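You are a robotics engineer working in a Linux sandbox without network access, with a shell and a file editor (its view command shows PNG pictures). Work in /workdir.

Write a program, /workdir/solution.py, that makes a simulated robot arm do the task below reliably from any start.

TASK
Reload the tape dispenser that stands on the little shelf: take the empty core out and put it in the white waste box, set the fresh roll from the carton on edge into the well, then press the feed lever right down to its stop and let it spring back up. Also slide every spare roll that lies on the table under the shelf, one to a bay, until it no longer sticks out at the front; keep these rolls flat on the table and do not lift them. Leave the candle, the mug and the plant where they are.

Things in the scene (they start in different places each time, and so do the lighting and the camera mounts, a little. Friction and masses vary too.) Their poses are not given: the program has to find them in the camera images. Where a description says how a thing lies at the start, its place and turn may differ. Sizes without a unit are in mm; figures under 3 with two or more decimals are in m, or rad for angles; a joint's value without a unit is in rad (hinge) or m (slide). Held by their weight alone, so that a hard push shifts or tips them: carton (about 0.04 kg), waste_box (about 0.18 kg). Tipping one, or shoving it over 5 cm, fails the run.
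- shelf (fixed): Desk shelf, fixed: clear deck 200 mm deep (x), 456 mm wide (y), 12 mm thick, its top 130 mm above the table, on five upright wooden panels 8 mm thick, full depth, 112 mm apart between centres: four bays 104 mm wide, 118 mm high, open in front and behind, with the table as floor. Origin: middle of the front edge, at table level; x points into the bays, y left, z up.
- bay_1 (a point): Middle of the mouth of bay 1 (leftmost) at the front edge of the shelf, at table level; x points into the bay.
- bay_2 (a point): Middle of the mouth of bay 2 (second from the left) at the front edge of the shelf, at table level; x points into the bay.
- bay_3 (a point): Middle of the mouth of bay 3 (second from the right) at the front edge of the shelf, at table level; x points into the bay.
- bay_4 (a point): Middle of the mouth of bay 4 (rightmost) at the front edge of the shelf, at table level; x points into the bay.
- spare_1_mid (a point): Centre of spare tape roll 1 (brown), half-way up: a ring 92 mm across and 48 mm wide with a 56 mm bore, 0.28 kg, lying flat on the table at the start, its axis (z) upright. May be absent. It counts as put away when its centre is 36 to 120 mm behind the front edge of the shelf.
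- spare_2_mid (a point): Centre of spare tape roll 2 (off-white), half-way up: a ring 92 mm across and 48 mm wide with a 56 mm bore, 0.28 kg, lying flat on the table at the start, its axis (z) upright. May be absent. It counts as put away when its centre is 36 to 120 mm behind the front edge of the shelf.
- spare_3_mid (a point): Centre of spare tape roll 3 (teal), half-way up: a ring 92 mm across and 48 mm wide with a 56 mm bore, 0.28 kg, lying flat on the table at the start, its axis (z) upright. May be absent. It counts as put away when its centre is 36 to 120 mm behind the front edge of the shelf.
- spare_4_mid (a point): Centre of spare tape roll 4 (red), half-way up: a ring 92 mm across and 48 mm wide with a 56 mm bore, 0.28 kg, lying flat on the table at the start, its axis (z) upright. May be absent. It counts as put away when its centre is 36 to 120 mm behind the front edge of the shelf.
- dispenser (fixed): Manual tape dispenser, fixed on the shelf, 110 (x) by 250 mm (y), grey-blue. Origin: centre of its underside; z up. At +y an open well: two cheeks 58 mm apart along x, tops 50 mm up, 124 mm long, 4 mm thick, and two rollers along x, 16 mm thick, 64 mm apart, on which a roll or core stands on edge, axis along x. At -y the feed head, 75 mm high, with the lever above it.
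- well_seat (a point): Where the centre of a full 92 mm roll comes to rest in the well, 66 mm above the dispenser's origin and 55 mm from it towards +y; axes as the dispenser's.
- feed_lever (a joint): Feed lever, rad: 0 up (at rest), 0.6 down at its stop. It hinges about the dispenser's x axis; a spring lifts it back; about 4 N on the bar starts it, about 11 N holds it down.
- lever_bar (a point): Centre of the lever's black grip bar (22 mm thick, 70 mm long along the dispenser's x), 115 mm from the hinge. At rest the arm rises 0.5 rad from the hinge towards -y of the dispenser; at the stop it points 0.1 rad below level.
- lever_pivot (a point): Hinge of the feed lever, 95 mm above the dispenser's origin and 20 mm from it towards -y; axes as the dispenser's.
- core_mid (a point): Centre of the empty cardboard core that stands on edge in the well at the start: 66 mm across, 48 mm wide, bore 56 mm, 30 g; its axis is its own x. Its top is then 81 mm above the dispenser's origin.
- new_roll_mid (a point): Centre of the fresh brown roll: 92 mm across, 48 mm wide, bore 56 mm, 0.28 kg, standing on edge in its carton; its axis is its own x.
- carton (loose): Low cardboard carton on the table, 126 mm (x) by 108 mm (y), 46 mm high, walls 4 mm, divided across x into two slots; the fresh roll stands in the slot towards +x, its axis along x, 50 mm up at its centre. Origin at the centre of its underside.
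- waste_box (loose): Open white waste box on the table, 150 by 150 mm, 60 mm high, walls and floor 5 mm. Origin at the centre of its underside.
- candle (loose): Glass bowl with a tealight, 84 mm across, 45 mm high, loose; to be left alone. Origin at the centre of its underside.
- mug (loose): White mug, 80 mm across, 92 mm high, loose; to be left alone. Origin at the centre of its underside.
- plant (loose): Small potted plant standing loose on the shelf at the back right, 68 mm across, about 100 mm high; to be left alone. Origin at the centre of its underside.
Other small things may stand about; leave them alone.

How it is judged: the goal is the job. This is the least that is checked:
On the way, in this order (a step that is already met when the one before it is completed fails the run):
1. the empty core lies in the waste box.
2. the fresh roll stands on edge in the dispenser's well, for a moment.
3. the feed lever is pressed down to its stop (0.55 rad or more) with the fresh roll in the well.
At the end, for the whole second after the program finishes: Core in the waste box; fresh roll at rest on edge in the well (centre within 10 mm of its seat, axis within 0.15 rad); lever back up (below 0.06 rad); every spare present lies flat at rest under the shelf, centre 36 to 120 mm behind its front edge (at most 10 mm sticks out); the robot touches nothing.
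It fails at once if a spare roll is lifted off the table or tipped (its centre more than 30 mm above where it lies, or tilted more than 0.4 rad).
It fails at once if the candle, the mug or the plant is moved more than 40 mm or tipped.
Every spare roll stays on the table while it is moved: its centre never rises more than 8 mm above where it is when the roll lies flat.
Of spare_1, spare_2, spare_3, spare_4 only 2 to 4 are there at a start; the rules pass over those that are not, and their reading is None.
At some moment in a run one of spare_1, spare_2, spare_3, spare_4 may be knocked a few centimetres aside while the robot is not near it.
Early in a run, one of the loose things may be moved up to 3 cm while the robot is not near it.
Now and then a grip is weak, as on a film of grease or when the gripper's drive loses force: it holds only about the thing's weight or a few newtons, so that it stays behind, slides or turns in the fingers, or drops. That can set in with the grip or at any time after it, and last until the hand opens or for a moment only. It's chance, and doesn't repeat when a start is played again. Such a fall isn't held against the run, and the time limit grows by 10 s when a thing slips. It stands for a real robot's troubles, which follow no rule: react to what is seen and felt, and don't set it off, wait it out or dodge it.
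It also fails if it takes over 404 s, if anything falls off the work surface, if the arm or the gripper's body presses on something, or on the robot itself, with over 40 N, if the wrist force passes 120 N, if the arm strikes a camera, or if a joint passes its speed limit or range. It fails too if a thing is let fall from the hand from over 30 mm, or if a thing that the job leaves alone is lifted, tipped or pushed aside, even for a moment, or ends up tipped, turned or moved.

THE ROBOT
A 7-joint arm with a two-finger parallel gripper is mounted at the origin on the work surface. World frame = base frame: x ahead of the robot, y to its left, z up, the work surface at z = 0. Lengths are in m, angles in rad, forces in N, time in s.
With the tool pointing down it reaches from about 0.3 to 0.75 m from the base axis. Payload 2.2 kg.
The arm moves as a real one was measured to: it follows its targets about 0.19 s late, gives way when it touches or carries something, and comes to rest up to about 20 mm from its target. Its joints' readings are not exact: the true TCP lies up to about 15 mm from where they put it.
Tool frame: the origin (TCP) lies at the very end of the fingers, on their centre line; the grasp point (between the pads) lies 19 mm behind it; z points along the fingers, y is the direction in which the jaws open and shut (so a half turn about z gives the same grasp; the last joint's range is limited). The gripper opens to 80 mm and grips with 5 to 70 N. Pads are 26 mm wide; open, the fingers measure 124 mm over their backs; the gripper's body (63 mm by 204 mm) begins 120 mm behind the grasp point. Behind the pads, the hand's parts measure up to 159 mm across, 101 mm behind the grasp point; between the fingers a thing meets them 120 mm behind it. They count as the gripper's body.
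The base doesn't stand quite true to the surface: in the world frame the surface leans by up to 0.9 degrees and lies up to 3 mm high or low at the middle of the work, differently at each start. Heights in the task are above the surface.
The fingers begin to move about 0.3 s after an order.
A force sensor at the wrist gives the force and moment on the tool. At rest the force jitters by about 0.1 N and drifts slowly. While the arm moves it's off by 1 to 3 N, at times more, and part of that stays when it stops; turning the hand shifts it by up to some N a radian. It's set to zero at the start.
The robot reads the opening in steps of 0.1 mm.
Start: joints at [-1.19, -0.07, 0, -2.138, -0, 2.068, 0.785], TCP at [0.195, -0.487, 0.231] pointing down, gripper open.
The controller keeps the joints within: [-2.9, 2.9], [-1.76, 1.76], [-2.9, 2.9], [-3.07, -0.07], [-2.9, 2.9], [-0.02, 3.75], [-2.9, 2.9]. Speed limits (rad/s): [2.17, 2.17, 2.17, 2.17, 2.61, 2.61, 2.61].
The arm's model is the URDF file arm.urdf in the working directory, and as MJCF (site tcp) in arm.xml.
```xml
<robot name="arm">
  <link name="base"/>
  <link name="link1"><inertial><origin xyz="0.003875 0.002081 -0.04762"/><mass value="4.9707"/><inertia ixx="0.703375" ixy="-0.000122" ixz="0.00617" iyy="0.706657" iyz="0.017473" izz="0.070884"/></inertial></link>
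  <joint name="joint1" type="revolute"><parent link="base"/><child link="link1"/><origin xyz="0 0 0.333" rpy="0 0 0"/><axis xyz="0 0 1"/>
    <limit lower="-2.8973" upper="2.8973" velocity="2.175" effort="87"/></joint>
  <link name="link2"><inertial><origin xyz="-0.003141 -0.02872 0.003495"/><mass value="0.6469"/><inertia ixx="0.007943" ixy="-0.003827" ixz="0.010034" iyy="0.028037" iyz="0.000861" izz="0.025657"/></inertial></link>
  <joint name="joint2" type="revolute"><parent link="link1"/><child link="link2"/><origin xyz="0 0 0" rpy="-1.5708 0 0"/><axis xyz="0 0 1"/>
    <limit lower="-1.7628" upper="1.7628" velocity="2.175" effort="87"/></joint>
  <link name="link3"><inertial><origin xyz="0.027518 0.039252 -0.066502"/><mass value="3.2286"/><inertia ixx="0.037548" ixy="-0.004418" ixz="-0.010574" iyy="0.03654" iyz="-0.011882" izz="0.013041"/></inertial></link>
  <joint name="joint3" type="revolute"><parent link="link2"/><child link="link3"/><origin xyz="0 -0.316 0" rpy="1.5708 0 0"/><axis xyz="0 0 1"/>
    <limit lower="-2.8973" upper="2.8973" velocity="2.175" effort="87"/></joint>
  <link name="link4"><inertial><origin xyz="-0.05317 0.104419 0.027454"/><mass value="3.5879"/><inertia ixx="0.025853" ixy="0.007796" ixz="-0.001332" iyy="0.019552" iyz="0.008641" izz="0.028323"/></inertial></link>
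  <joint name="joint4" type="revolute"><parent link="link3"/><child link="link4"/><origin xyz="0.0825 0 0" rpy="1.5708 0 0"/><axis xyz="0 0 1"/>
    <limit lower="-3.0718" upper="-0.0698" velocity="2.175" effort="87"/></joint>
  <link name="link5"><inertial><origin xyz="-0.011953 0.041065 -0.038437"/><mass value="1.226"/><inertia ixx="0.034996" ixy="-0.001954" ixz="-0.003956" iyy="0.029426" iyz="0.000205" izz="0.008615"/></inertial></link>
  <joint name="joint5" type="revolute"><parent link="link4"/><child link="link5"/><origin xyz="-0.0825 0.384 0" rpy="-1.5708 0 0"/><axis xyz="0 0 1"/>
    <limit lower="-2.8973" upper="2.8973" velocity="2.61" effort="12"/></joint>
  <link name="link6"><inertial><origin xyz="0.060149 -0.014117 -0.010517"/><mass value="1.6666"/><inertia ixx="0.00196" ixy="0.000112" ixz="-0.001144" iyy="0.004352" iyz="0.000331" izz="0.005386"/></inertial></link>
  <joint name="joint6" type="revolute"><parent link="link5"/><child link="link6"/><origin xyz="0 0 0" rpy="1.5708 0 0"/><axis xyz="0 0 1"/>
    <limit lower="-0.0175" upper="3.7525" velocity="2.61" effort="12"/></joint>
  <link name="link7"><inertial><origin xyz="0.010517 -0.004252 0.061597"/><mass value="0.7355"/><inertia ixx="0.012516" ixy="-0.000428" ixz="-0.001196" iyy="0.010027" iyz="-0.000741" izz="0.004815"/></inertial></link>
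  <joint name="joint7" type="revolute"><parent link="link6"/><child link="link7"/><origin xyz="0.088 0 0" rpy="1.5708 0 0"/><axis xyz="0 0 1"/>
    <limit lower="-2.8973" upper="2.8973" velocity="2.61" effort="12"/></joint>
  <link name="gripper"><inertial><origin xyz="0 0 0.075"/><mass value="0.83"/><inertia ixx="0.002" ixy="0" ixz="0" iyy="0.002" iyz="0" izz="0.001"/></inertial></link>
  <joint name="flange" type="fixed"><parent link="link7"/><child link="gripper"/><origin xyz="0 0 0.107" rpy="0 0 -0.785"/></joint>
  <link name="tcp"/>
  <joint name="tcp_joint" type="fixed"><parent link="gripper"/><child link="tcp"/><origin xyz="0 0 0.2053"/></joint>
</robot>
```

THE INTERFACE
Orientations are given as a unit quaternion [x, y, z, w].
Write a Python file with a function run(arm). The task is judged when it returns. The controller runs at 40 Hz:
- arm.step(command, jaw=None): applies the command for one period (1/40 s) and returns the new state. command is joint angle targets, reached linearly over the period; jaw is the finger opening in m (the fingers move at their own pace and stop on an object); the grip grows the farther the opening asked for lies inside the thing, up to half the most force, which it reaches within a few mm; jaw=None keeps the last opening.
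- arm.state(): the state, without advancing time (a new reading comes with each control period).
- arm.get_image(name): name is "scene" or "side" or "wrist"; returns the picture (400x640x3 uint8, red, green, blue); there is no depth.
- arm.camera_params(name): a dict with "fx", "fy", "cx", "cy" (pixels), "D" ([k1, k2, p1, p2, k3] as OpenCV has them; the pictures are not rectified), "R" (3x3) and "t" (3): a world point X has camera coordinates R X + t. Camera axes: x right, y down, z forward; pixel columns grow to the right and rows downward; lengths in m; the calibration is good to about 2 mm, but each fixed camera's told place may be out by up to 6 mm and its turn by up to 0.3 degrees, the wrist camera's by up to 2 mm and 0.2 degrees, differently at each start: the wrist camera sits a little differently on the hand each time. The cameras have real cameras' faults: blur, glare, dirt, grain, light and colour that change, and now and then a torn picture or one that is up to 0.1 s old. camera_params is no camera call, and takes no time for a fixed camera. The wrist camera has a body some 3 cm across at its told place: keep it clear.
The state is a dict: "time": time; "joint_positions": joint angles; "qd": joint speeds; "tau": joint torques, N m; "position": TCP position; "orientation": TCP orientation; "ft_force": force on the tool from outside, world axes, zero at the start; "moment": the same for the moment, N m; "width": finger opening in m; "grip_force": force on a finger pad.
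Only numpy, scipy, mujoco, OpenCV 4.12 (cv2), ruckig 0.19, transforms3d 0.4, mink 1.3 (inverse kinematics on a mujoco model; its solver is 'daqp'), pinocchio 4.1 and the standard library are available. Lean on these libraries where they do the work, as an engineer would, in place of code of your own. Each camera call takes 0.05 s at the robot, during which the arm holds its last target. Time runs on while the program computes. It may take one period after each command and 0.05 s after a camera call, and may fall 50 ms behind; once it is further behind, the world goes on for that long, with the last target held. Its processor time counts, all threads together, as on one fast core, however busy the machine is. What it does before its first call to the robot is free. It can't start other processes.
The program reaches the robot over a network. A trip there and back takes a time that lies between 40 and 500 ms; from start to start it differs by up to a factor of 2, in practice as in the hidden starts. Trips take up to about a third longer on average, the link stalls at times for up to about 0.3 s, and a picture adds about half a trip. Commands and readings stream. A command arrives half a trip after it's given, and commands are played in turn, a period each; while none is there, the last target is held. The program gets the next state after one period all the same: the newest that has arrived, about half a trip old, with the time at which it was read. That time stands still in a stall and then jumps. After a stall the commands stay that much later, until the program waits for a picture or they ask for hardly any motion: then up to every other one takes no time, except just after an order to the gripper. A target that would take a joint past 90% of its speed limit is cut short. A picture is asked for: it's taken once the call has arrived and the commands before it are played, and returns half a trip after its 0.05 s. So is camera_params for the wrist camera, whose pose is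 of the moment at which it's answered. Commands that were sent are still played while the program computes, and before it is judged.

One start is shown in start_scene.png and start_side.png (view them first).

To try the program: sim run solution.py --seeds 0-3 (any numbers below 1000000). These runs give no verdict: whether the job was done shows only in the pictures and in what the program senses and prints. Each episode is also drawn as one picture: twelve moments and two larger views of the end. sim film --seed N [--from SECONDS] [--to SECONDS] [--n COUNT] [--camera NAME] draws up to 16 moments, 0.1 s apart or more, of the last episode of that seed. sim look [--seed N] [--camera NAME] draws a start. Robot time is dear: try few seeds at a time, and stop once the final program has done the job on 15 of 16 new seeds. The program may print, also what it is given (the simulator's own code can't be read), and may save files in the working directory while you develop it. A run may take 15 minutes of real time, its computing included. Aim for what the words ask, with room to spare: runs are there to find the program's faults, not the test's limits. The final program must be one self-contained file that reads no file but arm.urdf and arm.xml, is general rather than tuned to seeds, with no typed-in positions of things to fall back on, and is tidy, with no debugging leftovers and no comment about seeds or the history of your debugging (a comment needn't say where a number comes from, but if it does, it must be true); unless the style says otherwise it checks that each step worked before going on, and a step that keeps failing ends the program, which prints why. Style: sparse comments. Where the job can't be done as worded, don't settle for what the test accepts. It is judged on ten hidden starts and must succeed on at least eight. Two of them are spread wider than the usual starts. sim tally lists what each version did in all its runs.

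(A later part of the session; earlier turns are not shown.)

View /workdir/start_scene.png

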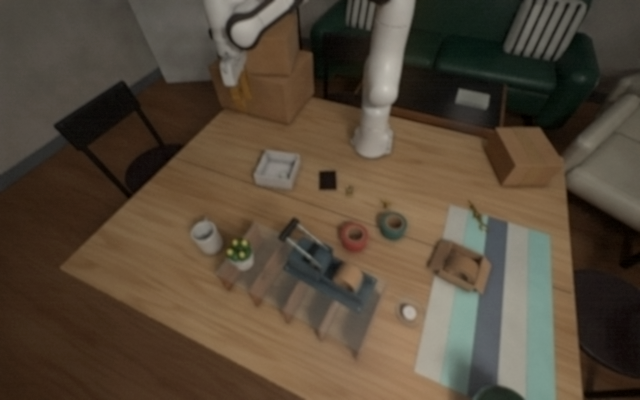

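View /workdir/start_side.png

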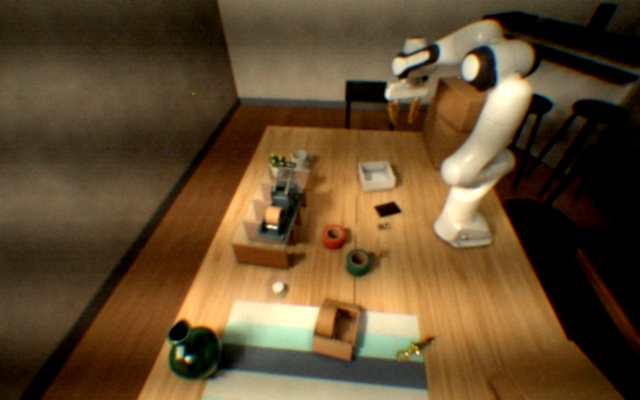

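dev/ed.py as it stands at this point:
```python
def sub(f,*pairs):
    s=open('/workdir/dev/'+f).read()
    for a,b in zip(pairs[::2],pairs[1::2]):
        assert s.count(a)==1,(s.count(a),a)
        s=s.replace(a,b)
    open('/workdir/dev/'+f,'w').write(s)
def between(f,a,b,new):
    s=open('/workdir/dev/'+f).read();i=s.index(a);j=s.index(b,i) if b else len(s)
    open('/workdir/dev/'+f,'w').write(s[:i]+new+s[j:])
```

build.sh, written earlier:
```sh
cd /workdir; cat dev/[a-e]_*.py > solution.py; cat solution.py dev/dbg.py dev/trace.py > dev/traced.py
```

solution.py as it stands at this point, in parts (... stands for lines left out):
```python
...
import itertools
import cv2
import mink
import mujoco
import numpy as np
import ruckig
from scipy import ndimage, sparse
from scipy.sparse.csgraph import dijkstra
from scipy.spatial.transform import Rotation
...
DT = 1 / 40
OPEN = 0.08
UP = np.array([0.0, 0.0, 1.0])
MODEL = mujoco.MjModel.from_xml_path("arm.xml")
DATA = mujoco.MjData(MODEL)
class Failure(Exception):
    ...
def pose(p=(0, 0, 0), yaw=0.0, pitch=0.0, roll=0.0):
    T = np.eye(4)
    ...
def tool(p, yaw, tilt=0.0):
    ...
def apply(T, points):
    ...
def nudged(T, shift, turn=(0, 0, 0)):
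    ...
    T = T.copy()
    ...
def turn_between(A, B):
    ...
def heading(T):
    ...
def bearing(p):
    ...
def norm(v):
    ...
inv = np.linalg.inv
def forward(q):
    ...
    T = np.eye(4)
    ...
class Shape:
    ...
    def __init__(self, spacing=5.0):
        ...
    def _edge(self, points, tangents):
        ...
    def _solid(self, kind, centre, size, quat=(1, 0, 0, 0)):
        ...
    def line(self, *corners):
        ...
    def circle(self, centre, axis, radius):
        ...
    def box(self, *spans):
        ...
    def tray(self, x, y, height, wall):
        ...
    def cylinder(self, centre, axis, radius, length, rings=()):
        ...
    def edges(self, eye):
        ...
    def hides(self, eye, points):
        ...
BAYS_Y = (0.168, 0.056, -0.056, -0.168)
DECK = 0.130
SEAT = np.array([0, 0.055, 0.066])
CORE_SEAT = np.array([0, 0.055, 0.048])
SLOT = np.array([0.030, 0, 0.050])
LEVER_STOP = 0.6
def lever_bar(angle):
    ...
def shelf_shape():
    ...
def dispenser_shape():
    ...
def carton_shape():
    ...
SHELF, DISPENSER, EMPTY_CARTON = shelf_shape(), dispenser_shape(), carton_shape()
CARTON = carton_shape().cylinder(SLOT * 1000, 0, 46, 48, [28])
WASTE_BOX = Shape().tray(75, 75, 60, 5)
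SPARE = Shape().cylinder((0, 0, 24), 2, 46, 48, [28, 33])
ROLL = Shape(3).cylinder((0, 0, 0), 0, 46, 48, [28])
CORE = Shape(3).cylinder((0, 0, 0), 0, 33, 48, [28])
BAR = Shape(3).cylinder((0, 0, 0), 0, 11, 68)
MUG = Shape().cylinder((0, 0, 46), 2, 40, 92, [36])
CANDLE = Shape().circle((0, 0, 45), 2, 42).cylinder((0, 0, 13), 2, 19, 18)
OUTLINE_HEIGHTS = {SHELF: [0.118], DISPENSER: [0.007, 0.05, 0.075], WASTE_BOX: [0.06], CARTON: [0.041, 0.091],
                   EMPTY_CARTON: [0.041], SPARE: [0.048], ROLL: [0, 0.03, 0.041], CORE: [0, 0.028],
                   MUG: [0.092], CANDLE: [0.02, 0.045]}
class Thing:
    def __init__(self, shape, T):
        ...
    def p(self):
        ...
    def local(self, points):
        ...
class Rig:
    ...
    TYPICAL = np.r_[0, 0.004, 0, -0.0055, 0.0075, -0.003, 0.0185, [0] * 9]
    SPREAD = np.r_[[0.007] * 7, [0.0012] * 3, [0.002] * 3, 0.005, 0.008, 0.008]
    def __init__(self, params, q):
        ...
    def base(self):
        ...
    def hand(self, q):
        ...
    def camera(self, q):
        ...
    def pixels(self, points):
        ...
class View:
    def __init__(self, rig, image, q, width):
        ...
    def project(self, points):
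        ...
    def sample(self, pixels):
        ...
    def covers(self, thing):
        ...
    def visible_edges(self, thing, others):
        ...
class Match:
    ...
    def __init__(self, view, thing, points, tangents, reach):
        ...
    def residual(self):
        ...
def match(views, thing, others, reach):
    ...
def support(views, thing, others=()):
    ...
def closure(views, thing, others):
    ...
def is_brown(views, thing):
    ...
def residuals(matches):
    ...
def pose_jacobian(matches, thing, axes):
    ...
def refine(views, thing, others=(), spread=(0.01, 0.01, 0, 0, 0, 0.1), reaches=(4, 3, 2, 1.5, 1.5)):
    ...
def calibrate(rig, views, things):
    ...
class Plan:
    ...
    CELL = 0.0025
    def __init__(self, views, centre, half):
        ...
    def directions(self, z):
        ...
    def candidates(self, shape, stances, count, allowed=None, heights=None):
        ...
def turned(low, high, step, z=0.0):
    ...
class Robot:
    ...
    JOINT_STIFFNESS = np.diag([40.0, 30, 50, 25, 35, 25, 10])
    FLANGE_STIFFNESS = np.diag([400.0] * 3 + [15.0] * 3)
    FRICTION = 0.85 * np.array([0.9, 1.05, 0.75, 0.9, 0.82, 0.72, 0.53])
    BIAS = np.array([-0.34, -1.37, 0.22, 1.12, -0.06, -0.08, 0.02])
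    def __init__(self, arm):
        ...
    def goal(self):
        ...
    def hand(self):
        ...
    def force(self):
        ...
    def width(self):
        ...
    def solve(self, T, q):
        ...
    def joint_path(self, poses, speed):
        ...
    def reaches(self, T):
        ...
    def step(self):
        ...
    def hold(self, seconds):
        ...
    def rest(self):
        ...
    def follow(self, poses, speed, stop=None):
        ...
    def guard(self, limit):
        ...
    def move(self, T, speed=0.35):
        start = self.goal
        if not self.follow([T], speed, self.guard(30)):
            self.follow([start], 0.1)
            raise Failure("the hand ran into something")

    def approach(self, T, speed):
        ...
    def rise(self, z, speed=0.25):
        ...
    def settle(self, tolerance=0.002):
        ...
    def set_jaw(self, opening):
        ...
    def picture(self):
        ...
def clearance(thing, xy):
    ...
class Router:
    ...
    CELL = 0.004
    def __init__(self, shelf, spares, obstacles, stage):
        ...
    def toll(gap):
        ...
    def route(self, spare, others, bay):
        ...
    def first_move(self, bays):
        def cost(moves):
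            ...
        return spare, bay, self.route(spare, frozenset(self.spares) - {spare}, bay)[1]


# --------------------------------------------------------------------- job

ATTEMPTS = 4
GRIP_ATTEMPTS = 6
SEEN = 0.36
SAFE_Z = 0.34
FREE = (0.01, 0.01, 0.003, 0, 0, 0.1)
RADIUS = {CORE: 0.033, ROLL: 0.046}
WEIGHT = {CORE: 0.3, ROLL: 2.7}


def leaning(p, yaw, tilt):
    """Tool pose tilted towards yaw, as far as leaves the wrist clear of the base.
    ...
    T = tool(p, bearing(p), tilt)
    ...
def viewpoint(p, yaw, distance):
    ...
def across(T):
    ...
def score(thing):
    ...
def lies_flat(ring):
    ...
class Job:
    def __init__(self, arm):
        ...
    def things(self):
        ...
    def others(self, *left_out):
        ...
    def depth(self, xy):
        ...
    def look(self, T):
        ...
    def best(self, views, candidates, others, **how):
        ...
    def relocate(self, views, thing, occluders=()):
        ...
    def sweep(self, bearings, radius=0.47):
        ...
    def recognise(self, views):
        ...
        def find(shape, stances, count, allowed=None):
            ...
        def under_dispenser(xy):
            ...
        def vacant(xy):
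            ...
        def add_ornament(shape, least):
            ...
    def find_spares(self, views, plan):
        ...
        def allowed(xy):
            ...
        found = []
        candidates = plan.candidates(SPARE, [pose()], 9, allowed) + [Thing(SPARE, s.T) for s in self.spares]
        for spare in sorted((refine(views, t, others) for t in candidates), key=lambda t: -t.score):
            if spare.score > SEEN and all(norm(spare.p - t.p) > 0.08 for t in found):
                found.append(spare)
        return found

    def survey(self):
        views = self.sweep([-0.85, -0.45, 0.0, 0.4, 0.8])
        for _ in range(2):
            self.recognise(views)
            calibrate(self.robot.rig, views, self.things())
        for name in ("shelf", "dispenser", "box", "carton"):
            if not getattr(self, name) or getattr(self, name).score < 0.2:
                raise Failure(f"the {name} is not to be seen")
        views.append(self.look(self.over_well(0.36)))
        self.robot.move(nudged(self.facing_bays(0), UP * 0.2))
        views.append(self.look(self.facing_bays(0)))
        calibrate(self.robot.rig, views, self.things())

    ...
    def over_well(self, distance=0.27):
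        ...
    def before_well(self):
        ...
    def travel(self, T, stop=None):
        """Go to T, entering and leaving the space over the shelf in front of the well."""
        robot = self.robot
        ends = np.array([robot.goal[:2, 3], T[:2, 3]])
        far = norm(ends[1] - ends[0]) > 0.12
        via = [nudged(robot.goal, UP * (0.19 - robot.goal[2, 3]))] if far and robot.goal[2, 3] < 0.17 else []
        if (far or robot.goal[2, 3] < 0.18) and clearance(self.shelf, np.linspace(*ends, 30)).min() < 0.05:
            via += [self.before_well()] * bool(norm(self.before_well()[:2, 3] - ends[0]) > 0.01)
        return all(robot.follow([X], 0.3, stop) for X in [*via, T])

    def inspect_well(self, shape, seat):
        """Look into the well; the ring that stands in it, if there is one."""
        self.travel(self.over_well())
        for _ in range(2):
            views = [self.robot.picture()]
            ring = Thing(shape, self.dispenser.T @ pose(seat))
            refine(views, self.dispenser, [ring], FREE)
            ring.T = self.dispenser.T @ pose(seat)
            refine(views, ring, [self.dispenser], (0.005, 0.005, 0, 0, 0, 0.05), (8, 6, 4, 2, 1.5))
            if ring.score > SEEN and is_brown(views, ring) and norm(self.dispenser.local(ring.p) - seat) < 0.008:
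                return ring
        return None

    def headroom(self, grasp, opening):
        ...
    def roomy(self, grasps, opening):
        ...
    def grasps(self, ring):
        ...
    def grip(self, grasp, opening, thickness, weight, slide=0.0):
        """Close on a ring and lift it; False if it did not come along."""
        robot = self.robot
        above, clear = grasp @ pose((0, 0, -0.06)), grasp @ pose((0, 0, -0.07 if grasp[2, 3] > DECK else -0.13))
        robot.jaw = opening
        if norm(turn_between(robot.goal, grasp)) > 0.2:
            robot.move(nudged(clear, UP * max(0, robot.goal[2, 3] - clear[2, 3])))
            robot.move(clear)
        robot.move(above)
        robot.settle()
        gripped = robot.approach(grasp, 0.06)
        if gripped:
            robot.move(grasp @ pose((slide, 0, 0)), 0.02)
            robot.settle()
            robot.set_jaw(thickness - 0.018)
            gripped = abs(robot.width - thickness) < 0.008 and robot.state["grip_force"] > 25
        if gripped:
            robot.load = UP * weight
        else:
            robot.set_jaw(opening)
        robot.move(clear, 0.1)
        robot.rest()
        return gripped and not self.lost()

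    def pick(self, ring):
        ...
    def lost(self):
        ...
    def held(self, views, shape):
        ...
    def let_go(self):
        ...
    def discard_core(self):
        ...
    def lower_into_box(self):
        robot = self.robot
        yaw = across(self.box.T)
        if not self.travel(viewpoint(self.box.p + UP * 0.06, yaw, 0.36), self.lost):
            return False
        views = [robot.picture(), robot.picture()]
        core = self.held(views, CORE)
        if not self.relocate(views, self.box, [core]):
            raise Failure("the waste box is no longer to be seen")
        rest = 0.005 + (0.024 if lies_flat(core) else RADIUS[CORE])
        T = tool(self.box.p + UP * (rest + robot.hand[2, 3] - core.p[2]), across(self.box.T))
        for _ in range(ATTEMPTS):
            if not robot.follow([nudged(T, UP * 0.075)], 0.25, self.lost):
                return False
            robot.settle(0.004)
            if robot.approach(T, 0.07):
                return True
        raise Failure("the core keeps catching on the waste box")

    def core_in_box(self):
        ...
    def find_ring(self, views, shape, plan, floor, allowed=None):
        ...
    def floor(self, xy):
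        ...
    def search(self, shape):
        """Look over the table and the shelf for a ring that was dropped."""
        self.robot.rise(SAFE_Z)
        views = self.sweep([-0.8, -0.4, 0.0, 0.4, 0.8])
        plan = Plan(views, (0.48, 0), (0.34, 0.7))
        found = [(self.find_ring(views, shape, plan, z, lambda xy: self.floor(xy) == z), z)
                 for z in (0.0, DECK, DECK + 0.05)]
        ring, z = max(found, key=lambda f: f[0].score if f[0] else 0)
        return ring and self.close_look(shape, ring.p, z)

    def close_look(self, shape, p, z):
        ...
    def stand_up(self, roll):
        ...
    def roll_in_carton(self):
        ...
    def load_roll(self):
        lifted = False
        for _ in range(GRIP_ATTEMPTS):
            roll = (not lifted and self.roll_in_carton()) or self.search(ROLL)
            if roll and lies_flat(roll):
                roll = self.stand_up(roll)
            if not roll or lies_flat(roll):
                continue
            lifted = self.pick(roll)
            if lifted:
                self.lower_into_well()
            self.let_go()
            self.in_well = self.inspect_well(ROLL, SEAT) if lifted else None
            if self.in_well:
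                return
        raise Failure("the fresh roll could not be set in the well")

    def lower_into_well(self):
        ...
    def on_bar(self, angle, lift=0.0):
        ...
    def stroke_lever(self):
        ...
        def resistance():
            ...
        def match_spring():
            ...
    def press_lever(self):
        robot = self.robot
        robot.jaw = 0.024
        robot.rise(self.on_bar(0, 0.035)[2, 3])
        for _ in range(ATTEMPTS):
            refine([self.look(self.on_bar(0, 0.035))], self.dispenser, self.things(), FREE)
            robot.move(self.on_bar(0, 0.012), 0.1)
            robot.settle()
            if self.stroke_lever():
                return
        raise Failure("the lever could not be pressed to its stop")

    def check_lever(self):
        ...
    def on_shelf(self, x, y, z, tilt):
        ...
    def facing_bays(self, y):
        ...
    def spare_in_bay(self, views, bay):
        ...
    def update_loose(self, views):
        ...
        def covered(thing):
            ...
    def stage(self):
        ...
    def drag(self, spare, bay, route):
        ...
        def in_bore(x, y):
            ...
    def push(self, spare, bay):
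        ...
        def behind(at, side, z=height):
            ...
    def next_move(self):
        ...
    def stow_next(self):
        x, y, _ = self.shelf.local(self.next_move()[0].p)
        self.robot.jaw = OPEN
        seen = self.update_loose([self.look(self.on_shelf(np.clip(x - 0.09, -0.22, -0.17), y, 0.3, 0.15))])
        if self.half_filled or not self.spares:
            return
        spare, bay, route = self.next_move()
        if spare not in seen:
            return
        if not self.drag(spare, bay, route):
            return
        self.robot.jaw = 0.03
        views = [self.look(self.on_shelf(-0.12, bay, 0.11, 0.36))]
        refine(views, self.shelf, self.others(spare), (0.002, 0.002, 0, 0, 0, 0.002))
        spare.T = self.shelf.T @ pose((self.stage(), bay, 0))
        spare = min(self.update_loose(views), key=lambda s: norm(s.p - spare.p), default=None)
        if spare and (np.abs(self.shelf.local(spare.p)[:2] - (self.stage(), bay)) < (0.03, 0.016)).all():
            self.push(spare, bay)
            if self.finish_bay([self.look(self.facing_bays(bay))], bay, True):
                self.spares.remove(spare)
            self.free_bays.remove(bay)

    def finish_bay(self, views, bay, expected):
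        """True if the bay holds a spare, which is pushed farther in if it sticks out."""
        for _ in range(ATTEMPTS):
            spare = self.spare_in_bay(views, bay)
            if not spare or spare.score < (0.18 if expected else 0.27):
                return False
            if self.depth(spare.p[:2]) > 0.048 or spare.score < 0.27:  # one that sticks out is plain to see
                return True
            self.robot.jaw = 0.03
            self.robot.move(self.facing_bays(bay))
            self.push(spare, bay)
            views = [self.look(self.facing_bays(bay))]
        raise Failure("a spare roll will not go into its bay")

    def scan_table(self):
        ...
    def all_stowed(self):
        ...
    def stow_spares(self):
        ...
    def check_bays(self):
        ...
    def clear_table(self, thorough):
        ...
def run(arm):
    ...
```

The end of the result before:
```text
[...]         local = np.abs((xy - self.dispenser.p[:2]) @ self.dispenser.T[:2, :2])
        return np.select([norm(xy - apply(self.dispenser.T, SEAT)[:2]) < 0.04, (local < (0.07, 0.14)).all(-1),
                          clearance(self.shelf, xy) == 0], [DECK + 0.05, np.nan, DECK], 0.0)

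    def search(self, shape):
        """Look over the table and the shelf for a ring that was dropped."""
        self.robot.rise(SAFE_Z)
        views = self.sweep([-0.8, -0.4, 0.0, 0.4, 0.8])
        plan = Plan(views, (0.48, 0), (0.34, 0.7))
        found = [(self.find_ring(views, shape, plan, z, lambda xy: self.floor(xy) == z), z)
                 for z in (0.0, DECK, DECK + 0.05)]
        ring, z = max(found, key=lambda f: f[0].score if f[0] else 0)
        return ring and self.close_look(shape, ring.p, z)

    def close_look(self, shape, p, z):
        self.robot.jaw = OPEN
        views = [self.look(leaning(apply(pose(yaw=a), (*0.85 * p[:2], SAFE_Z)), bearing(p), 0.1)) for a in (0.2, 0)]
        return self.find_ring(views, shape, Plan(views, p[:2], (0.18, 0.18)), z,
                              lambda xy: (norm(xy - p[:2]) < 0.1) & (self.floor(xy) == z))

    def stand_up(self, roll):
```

```bash
cd /workdir/dev; python - <<'E'
from ed import *
f='e_task.py'
between(f,'            if not roll or lies_flat(roll):','            self.in_well = self.inspect_well(ROLL','''            if roll and not lies_flat(roll):
                lifted = self.pick(roll)
                if lifted:
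                    self.lower_into_well()
                self.let_go()
''')
sub(f,'''        return gripped and not self.lost()
''','''        if gripped and not self.lost():
            return True
        print("The ring slipped out as it was lifted." if gripped else "No firm grip on the ring.")
        return False
''','''        self.robot.rise(SAFE_Z)
        views = self.sweep([-0.8''','''        print("Searching for the", "core." if shape is CORE else "fresh roll.")
        self.robot.rise(SAFE_Z)
        views = self.sweep([-0.8''','''        if not self.drag(spare, bay, route):
''','''        if not self.drag(spare, bay, route):
            print("A spare roll is not where it was seen.")
''','SEEN = 0.36\n','SEEN = 0.36  # least edge support, out of 1, for a thing to count as seen\n',
'FREE = (0.01, 0.01, 0.003, 0, 0, 0.1)','FREE_HEIGHT = (0.01, 0.01, 0.003, 0, 0, 0.1)','[ring], FREE)','[ring], FREE_HEIGHT)','self.things(), FREE)','self.things(), FREE_HEIGHT)',
'''        yaw = across(self.box.T)
        if not self.travel(viewpoint(self.box.p + UP * 0.06, yaw, 0.36)''','''        if not self.travel(viewpoint(self.box.p + UP * 0.06, across(self.box.T), 0.36)''',
'''via += [self.before_well()] * bool(norm(self.before_well()[:2, 3] - ends[0]) > 0.01)''','via.append(self.before_well())',
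'''            self.robot.jaw = 0.03
            self.robot.move(self.facing_bays(bay))''','''            print("A spare roll still sticks out.")
            self.robot.jaw = 0.03
            self.robot.move(self.facing_bays(bay))''','''    def survey(self):
''','''    def survey(self):
        """Find everything, and calibrate the arm and the camera on what was found."""
''')
sub('d_motion.py','self.guard(30)','self.guard(20)')
E
sh build.sh; cd ..; awk 'length>120' solution.py; wc -l solution.py; sed -n '/def stand_up/,$p' solution.py; time sim run solution.py --seeds 100-107
```

```text
1303 solution.py
    def stand_up(self, roll):
        """Set a roll that fell flat on edge again. It is wider than the jaws, so they take it at a chord."""
        robot, yaw, chord = self.robot, heading(self.shelf.T) + np.pi / 2, 0.0357
        grasp = self.roomy([tool(roll.p - UP * 0.012, a) @ pose((s * (chord + 0.007), 0, 0))
                            for a in (yaw, bearing(roll.p)) for s in (1, -1)], OPEN)
        side = -np.sign(apply(inv(grasp), roll.p)[0])
        if not self.grip(grasp, OPEN, 0.075, WEIGHT[ROLL], slide=-0.014 * side):
            self.let_go()
            return None
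        in_hand = pose((-side * chord, 0, -0.012), pitch=np.pi / 2)
        middle = self.shelf.local((self.box.p + self.carton.p) / 2)[1]
        spot = apply(self.shelf.T, (-0.14, middle + 0.08 * side, 0))
        T = tool(spot, yaw, 1.3 * side) @ pose(-in_hand[:3, 3])
        T = nudged(T, -UP * apply(T @ in_hand, ROLL.points)[:, 2].min())
        robot.move(tool(T[:3, 3] + UP * max(robot.goal[2, 3] - T[2, 3], 0.1), yaw), 0.2)
        robot.move(nudged(T, UP * 0.03), 0.1)
        robot.settle(0.004)
        robot.follow([nudged(T, -UP * 0.003)], 0.03, robot.guard(5))
        robot.load = np.zeros(3)
        robot.set_jaw(OPEN)
        robot.rise(T[2, 3] + 0.06, 0.04)
        robot.move(tool(T[:3, 3] + UP * 0.15, yaw))
        return self.close_look(ROLL, spot, 0.0)

    def roll_in_carton(self):
        above = viewpoint(apply(self.carton.T, SLOT), across(self.carton.T), 0.36)
        side = self.carton.T[:3, 0] * np.sign(self.carton.T[0, 0])
        self.travel(nudged(above, -0.08 * side))  # from straight above, an empty slot looks like the roll
        views = [self.robot.picture(), self.look(above)]
        self.carton.shape = CARTON
        self.relocate(views, self.carton)
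        self.carton.shape = EMPTY_CARTON
        roll = refine(views, Thing(ROLL, self.carton.T @ pose(SLOT)), [self.carton], (0.003, 0.003, 0, 0, 0, 0.03))
        return roll if closure(views[:1], roll, [self.carton]) > 0.27 else None

    def load_roll(self):
        lifted = False
        for _ in range(GRIP_ATTEMPTS):
            roll = (not lifted and self.roll_in_carton()) or self.search(ROLL)
            if roll and lies_flat(roll):
                roll = self.stand_up(roll)
            if roll and not lies_flat(roll):
                lifted = self.pick(roll)
                if lifted:
                    self.lower_into_well()
                self.let_go()
            self.in_well = self.inspect_well(ROLL, SEAT) if lifted else None
            if self.in_well:
                return
        raise Failure("the fresh roll could not be set in the well")

    def lower_into_well(self):
        robot = self.robot
        above = tool(apply(self.dispenser.T, SEAT + UP * 0.08), across(self.dispenser.T))
        for _ in range(ATTEMPTS):
            if not self.travel(above, self.lost):
                return
            views = [robot.picture(), robot.picture()]
            roll = self.held(views, ROLL)
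            refine(views, self.dispenser, [roll], (0.003, 0.003, 0.001, 0, 0, 0.01))
            offset = apply(inv(robot.hand), roll.p)
            seated = tool(apply(self.dispenser.T, SEAT), across(self.dispenser.T)) @ pose(-offset)
            robot.follow([nudged(seated, UP * 0.04)], 0.1, self.lost)
            robot.settle(0.0012)
            if self.lost():
                return
            robot.follow([nudged(seated, -UP * 0.002)], 0.04, robot.guard(7))
            robot.rest()
            if self.lost() or robot.hand[2, 3] < seated[2, 3] + 0.008:
                return
        raise Failure("the fresh roll keeps catching on the well")

    def on_bar(self, angle, lift=0.0):
        # The bar rolls under the fingertips as it goes down.
        touch = lever_bar(angle) + (0, 0.004 - 0.007 * angle, 0.011 + lift)
        return tool(apply(self.dispenser.T, touch), across(self.dispenser.T))

    def stroke_lever(self):
        """Press the lever and let it rise; True if a hard stop was felt at the right height."""
        robot, free = self.robot, self.robot.force[2]

        def resistance():
            return robot.force[2] - free

        def match_spring():
            robot.load += 0.06 * (-UP * np.clip(resistance(), 0, 16) - robot.load)

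        arc = [self.on_bar(a) for a in np.linspace(0, LEVER_STOP, 9)]
        robot.follow(arc, 0.04, match_spring)
        robot.rest()
        at_stop = False
        while not at_stop and resistance() > 3 and robot.load[2] > -30:
            height, force = robot.hand[2, 3], resistance()
            robot.load -= UP * 5
            robot.rest()
            at_stop = (height - robot.hand[2, 3] < 0.0025 and resistance() > max(force + 2.5, 16)
                       and -0.016 < robot.hand[2, 3] - arc[-1][2, 3] < 0.003)
        robot.load = -UP * np.clip(resistance(), 0, 10)
        robot.follow([*arc[::-1], self.on_bar(0, 0.035)], 0.06, match_spring)
        robot.load = np.zeros(3)
        robot.rest()
        return at_stop

    def press_lever(self):
        robot = self.robot
        robot.jaw = 0.024
        robot.rise(self.on_bar(0, 0.035)[2, 3])
        for _ in range(ATTEMPTS):
            refine([self.look(self.on_bar(0, 0.035))], self.dispenser, self.things(), FREE_HEIGHT)
            robot.move(self.on_bar(0, 0.012), 0.1)
            robot.settle()
            if self.stroke_lever():
                return
        raise Failure("the lever could not be pressed to its stop")

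    def check_lever(self):
        views = [self.look(viewpoint(apply(self.dispenser.T, lever_bar(0)), across(self.dispenser.T), 0.25)),
                 self.robot.picture()]
        angle = max(np.arange(-0.04, LEVER_STOP, 0.01),
                    key=lambda a: support(views, Thing(BAR, self.dispenser.T @ pose(lever_bar(a)))))
        if angle > 0.055:
            raise Failure("the lever has not sprung back up")

    # ---- spares

    def on_shelf(self, x, y, z, tilt):
        return leaning(apply(self.shelf.T, (x, y, z)), heading(self.shelf.T), tilt)

    def facing_bays(self, y):
        return self.on_shelf(-0.09, y, 0.13, 0.55)

    def spare_in_bay(self, views, bay):
        fits = [refine(views, Thing(SPARE, self.shelf.T @ pose((x, bay, 0))), [self.shelf, self.dispenser],
                       reaches=(5, 3, 2, 1.5)) for x in np.arange(-0.05, 0.11, 0.011)]
        fits = [s for s in fits if abs(self.shelf.local(s.p)[1] - bay) < 0.018]
        return max(fits, key=score, default=None)

    def update_loose(self, views):
        """Bring the loose things that these pictures cover up to date."""
        def covered(thing):
            return any(view.covers(thing) for view in views)

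        for thing in filter(covered, [self.box, self.carton, *self.ornaments]):
            if support(views, thing, self.things()) < max(0.85 * thing.score, SEEN):
                self.relocate(views, thing)
        found = list(filter(covered, self.find_spares(views, Plan(views, (0.47, 0), (0.28, 0.6)))))
        places = [self.shelf.local(s.p) for s in found]
        self.half_filled = [b for b in BAYS_Y for x, y, _ in places if -0.02 < x < 0.04 and abs(y - b) < 0.018]
        found = [s for s in found if clearance(self.shelf, s.p[:2]) > 0.02]
        self.spares = found + [s for s in self.spares if not covered(s) and all(norm(s.p - t.p) > 0.08 for t in found)]
        return found

    def stage(self):
        """How near to the shelf a spare can be drawn by its bore with the camera clear of the dispenser."""
        corners = self.shelf.local(apply(self.dispenser.T, [(-0.045, -0.125, 0), (-0.045, 0.05, 0)]))
        return -0.045 + min(0, corners[:, 0].min())

    def drag(self, spare, bay, route):
        """Slide a spare to the mouth of a bay with the fingers loose in its bore."""
        robot, play, depth = self.robot, 0.007, 0.022

        def in_bore(x, y):
            T = self.on_shelf(x, y, 0.043, 0.33)
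            return T @ pose((0, 0, -depth / T[2, 2]))

        start = self.shelf.local(spare.p)
        path = np.vstack([start, route[1:], np.linspace(route[-1], (self.stage(), bay, 0), 5)[1:]])
        path = ndimage.gaussian_filter1d(path, 1.5, axis=0, mode="nearest")
        tangents = np.gradient(path, axis=0)
        path += play * tangents / (norm(tangents)[:, None] + 1e-6)
        entry = in_bore(*start[:2])
        robot.jaw = 0.012
        robot.move(entry @ pose((0, 0, -depth - 0.03)))
        robot.settle(0.003)
        if robot.width > robot.jaw + 0.003:
            robot.set_jaw(robot.jaw)
        check = refine([robot.picture()], Thing(SPARE, spare.T), reaches=(6, 4, 3, 2, 1.5))
        # A spare that the next look from above finds again is trusted: the fingers hide most of it here.
        self.in_doubt = not self.in_doubt and (check.score < 0.22 or norm(check.p - spare.p) > 0.006)
        if self.in_doubt:
            return False
        entered = robot.approach(entry, 0.05)
        if entered:
            robot.follow([in_bore(x, y) for x, y, _ in path], 0.07, robot.guard(10))
            robot.settle(0.004)
        robot.move(robot.goal @ pose((0, 0, -depth - 0.035)), 0.15)
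        return entered

    def push(self, spare, bay):
        """Push a spare into the bay with both fingertips, leaning the hand away from the deck."""
        robot, reach, height = self.robot, 0.054, 0.024
        x, y, _ = self.shelf.local(spare.p)
        start, end = x - reach - 0.014, 0.063 - reach

        def behind(at, side, z=height):
            return self.on_shelf(at, side, z, np.interp(at, (-0.11, -0.01), (0.2, 0.64)))

        robot.move(behind(min(start, -0.04), y, 0.075))
        robot.settle(0.004)
        if robot.approach(behind(start, y), 0.06):
            sides = np.interp(np.linspace(0, 1, 9), (0.1, 0.4), (y, bay))
            robot.follow([behind(*at) for at in zip(np.linspace(start, end, 9), sides)], 0.07, robot.guard(14))
            robot.rest()
            robot.move(behind(min(self.shelf.local(robot.hand[:3, 3])[0] - 0.01, -0.05), bay, 0.04), 0.15)

    def next_move(self):
        obstacles = [self.box, self.carton, *self.ornaments]
        spares = sorted(self.spares, key=lambda s: -s.score)[:len(self.free_bays)]
        return Router(self.shelf, spares, obstacles, self.stage()).first_move(self.free_bays)

    def stow_next(self):
        x, y, _ = self.shelf.local(self.next_move()[0].p)
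        self.robot.jaw = OPEN
        seen = self.update_loose([self.look(self.on_shelf(np.clip(x - 0.09, -0.22, -0.17), y, 0.3, 0.15))])
        if self.half_filled or not self.spares:
            return
        spare, bay, route = self.next_move()
        if spare not in seen:
            return
        if not self.drag(spare, bay, route):
            print("A spare roll is not where it was seen.")
            return
        self.robot.jaw = 0.03
        views = [self.look(self.on_shelf(-0.12, bay, 0.11, 0.36))]
        refine(views, self.shelf, self.others(spare), (0.002, 0.002, 0, 0, 0, 0.002))
        spare.T = self.shelf.T @ pose((self.stage(), bay, 0))
        spare = min(self.update_loose(views), key=lambda s: norm(s.p - spare.p), default=None)
        if spare and (np.abs(self.shelf.local(spare.p)[:2] - (self.stage(), bay)) < (0.03, 0.016)).all():
            self.push(spare, bay)
            if self.finish_bay([self.look(self.facing_bays(bay))], bay, True):
                self.spares.remove(spare)
            self.free_bays.remove(bay)

    def finish_bay(self, views, bay, expected):
        """True if the bay holds a spare, which is pushed farther in if it sticks out."""
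        for _ in range(ATTEMPTS):
            spare = self.spare_in_bay(views, bay)
            if not spare or spare.score < (0.18 if expected else 0.27):
                return False
            if self.depth(spare.p[:2]) > 0.048 or spare.score < 0.27:  # one that sticks out is plain to see
                return True
            print("A spare roll still sticks out.")
            self.robot.jaw = 0.03
            self.robot.move(self.facing_bays(bay))
            self.push(spare, bay)
            views = [self.look(self.facing_bays(bay))]
        raise Failure("a spare roll will not go into its bay")

    def scan_table(self):
        self.robot.rise(0.24)
        self.spares = []
        self.update_loose(self.sweep([-0.5, 0.0, 0.5], 0.42))

    def all_stowed(self):
        return not self.spares and len(BAYS_Y) - len(self.free_bays) >= self.spare_count

    def stow_spares(self):
        for _ in range(2 * self.spare_count + 2):
            if not self.spares and not self.all_stowed():
                self.scan_table()
            while self.half_filled:
                bay = self.half_filled.pop()
                if self.finish_bay([self.look(self.facing_bays(bay))], bay, False) and bay in self.free_bays:
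                    self.free_bays.remove(bay)
            if not self.spares or not self.free_bays:
                return
            self.stow_next()

    def check_bays(self):
        empty = []
        for pair in (BAYS_Y[:2], BAYS_Y[2:]):
            views = [self.look(self.facing_bays(np.mean(pair))), self.robot.picture()]
            empty += [b for b in pair if not self.finish_bay(views, b, b not in self.free_bays)]
        self.free_bays = empty

    def clear_table(self, thorough):
        for attempt in range(ATTEMPTS):
            self.scan_table()
            self.spare_count = min(len(BAYS_Y), max(self.spare_count, len(self.spares)))
            if thorough or attempt:
                self.check_bays()
            self.stow_spares()
            if self.all_stowed():
                return
        raise Failure("not every spare roll could be put under the shelf")


def run(arm):
    job = Job(arm)
    try:
        job.survey()
        job.clear_table(thorough=False)
        job.discard_core()
        job.load_roll()
        job.press_lever()
        job.check_lever()
        job.clear_table(thorough=True)
        print("Done.")
    except Failure as failure:
        print(f"Stopped: {failure}.")
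seed 100: ran (185.01 s, 20.52 s of it while the program computed)
  peaks (forces smoothed over 0.04 s; joint_speed as a share of its limit): {'wrist_N': 17.11, 'joint_speed': 0.57}
  printed:
    Done.
seed 101: ran (169.07 s, 19.23 s of it while the program computed)
  peaks (forces smoothed over 0.04 s; joint_speed as a share of its limit): {'wrist_N': 20.16, 'joint_speed': 0.58}
  printed:
    Done.
seed 102: ran (173.06 s, 19.46 s of it while the program computed)
  peaks (forces smoothed over 0.04 s; joint_speed as a share of its limit): {'wrist_N': 19.55, 'joint_speed': 0.53}
  printed:
    Done.
seed 103: ran (176.52 s, 20.02 s of it while the program computed)
  peaks (forces smoothed over 0.04 s; joint_speed as a share of its limit): {'wrist_N': 17.82, 'joint_speed': 0.47}
  printed:
    Done.
seed 104: ran (213.77 s, 22.93 s of it while the program computed)
  peaks (forces smoothed over 0.04 s; joint_speed as a share of its limit): {'wrist_N': 18.24, 'joint_speed': 0.58}
  printed:
    Done.
seed 105: ran (221.56 s, 24.0 s of it while the program computed)
  peaks (forces smoothed over 0.04 s; joint_speed as a share of its limit): {'wrist_N': 19.54, 'joint_speed': 0.57}
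  printed:
    Done.
seed 106: ran (271.19 s, 23.25 s of it while the program computed)
  peaks (forces smoothed over 0.04 s; joint_speed as a share of its limit): {'wrist_N': 20.57, 'joint_speed': 0.58}
  printed:
    No firm grip on the ring.
    Stopped: not every spare roll could be put under the shelf.
seed 107: ran (197.37 s, 19.79 s of it while the program computed)
  peaks (forces smoothed over 0.04 s; joint_speed as a share of its limit): {'wrist_N': 18.91, 'joint_speed': 0.58}
  printed:
    Done.
seed 100 drawn, picture: /workdir/pics/film_40_100.png
seed 101 drawn, picture: /workdir/pics/film_40_101.png
seed 102 drawn, picture: /workdir/pics/film_40_102.png
seed 103 drawn, picture: /workdir/pics/film_40_103.png
seed 104 drawn, picture: /workdir/pics/film_40_104.png
seed 105 drawn, picture: /workdir/pics/film_40_105.png
seed 106 drawn, picture: /workdir/pics/film_40_106.png
seed 107 drawn, picture: /workdir/pics/film_40_107.png
8 run

real	7m5.869s
user	0m0.026s
sys	0m0.000s
```

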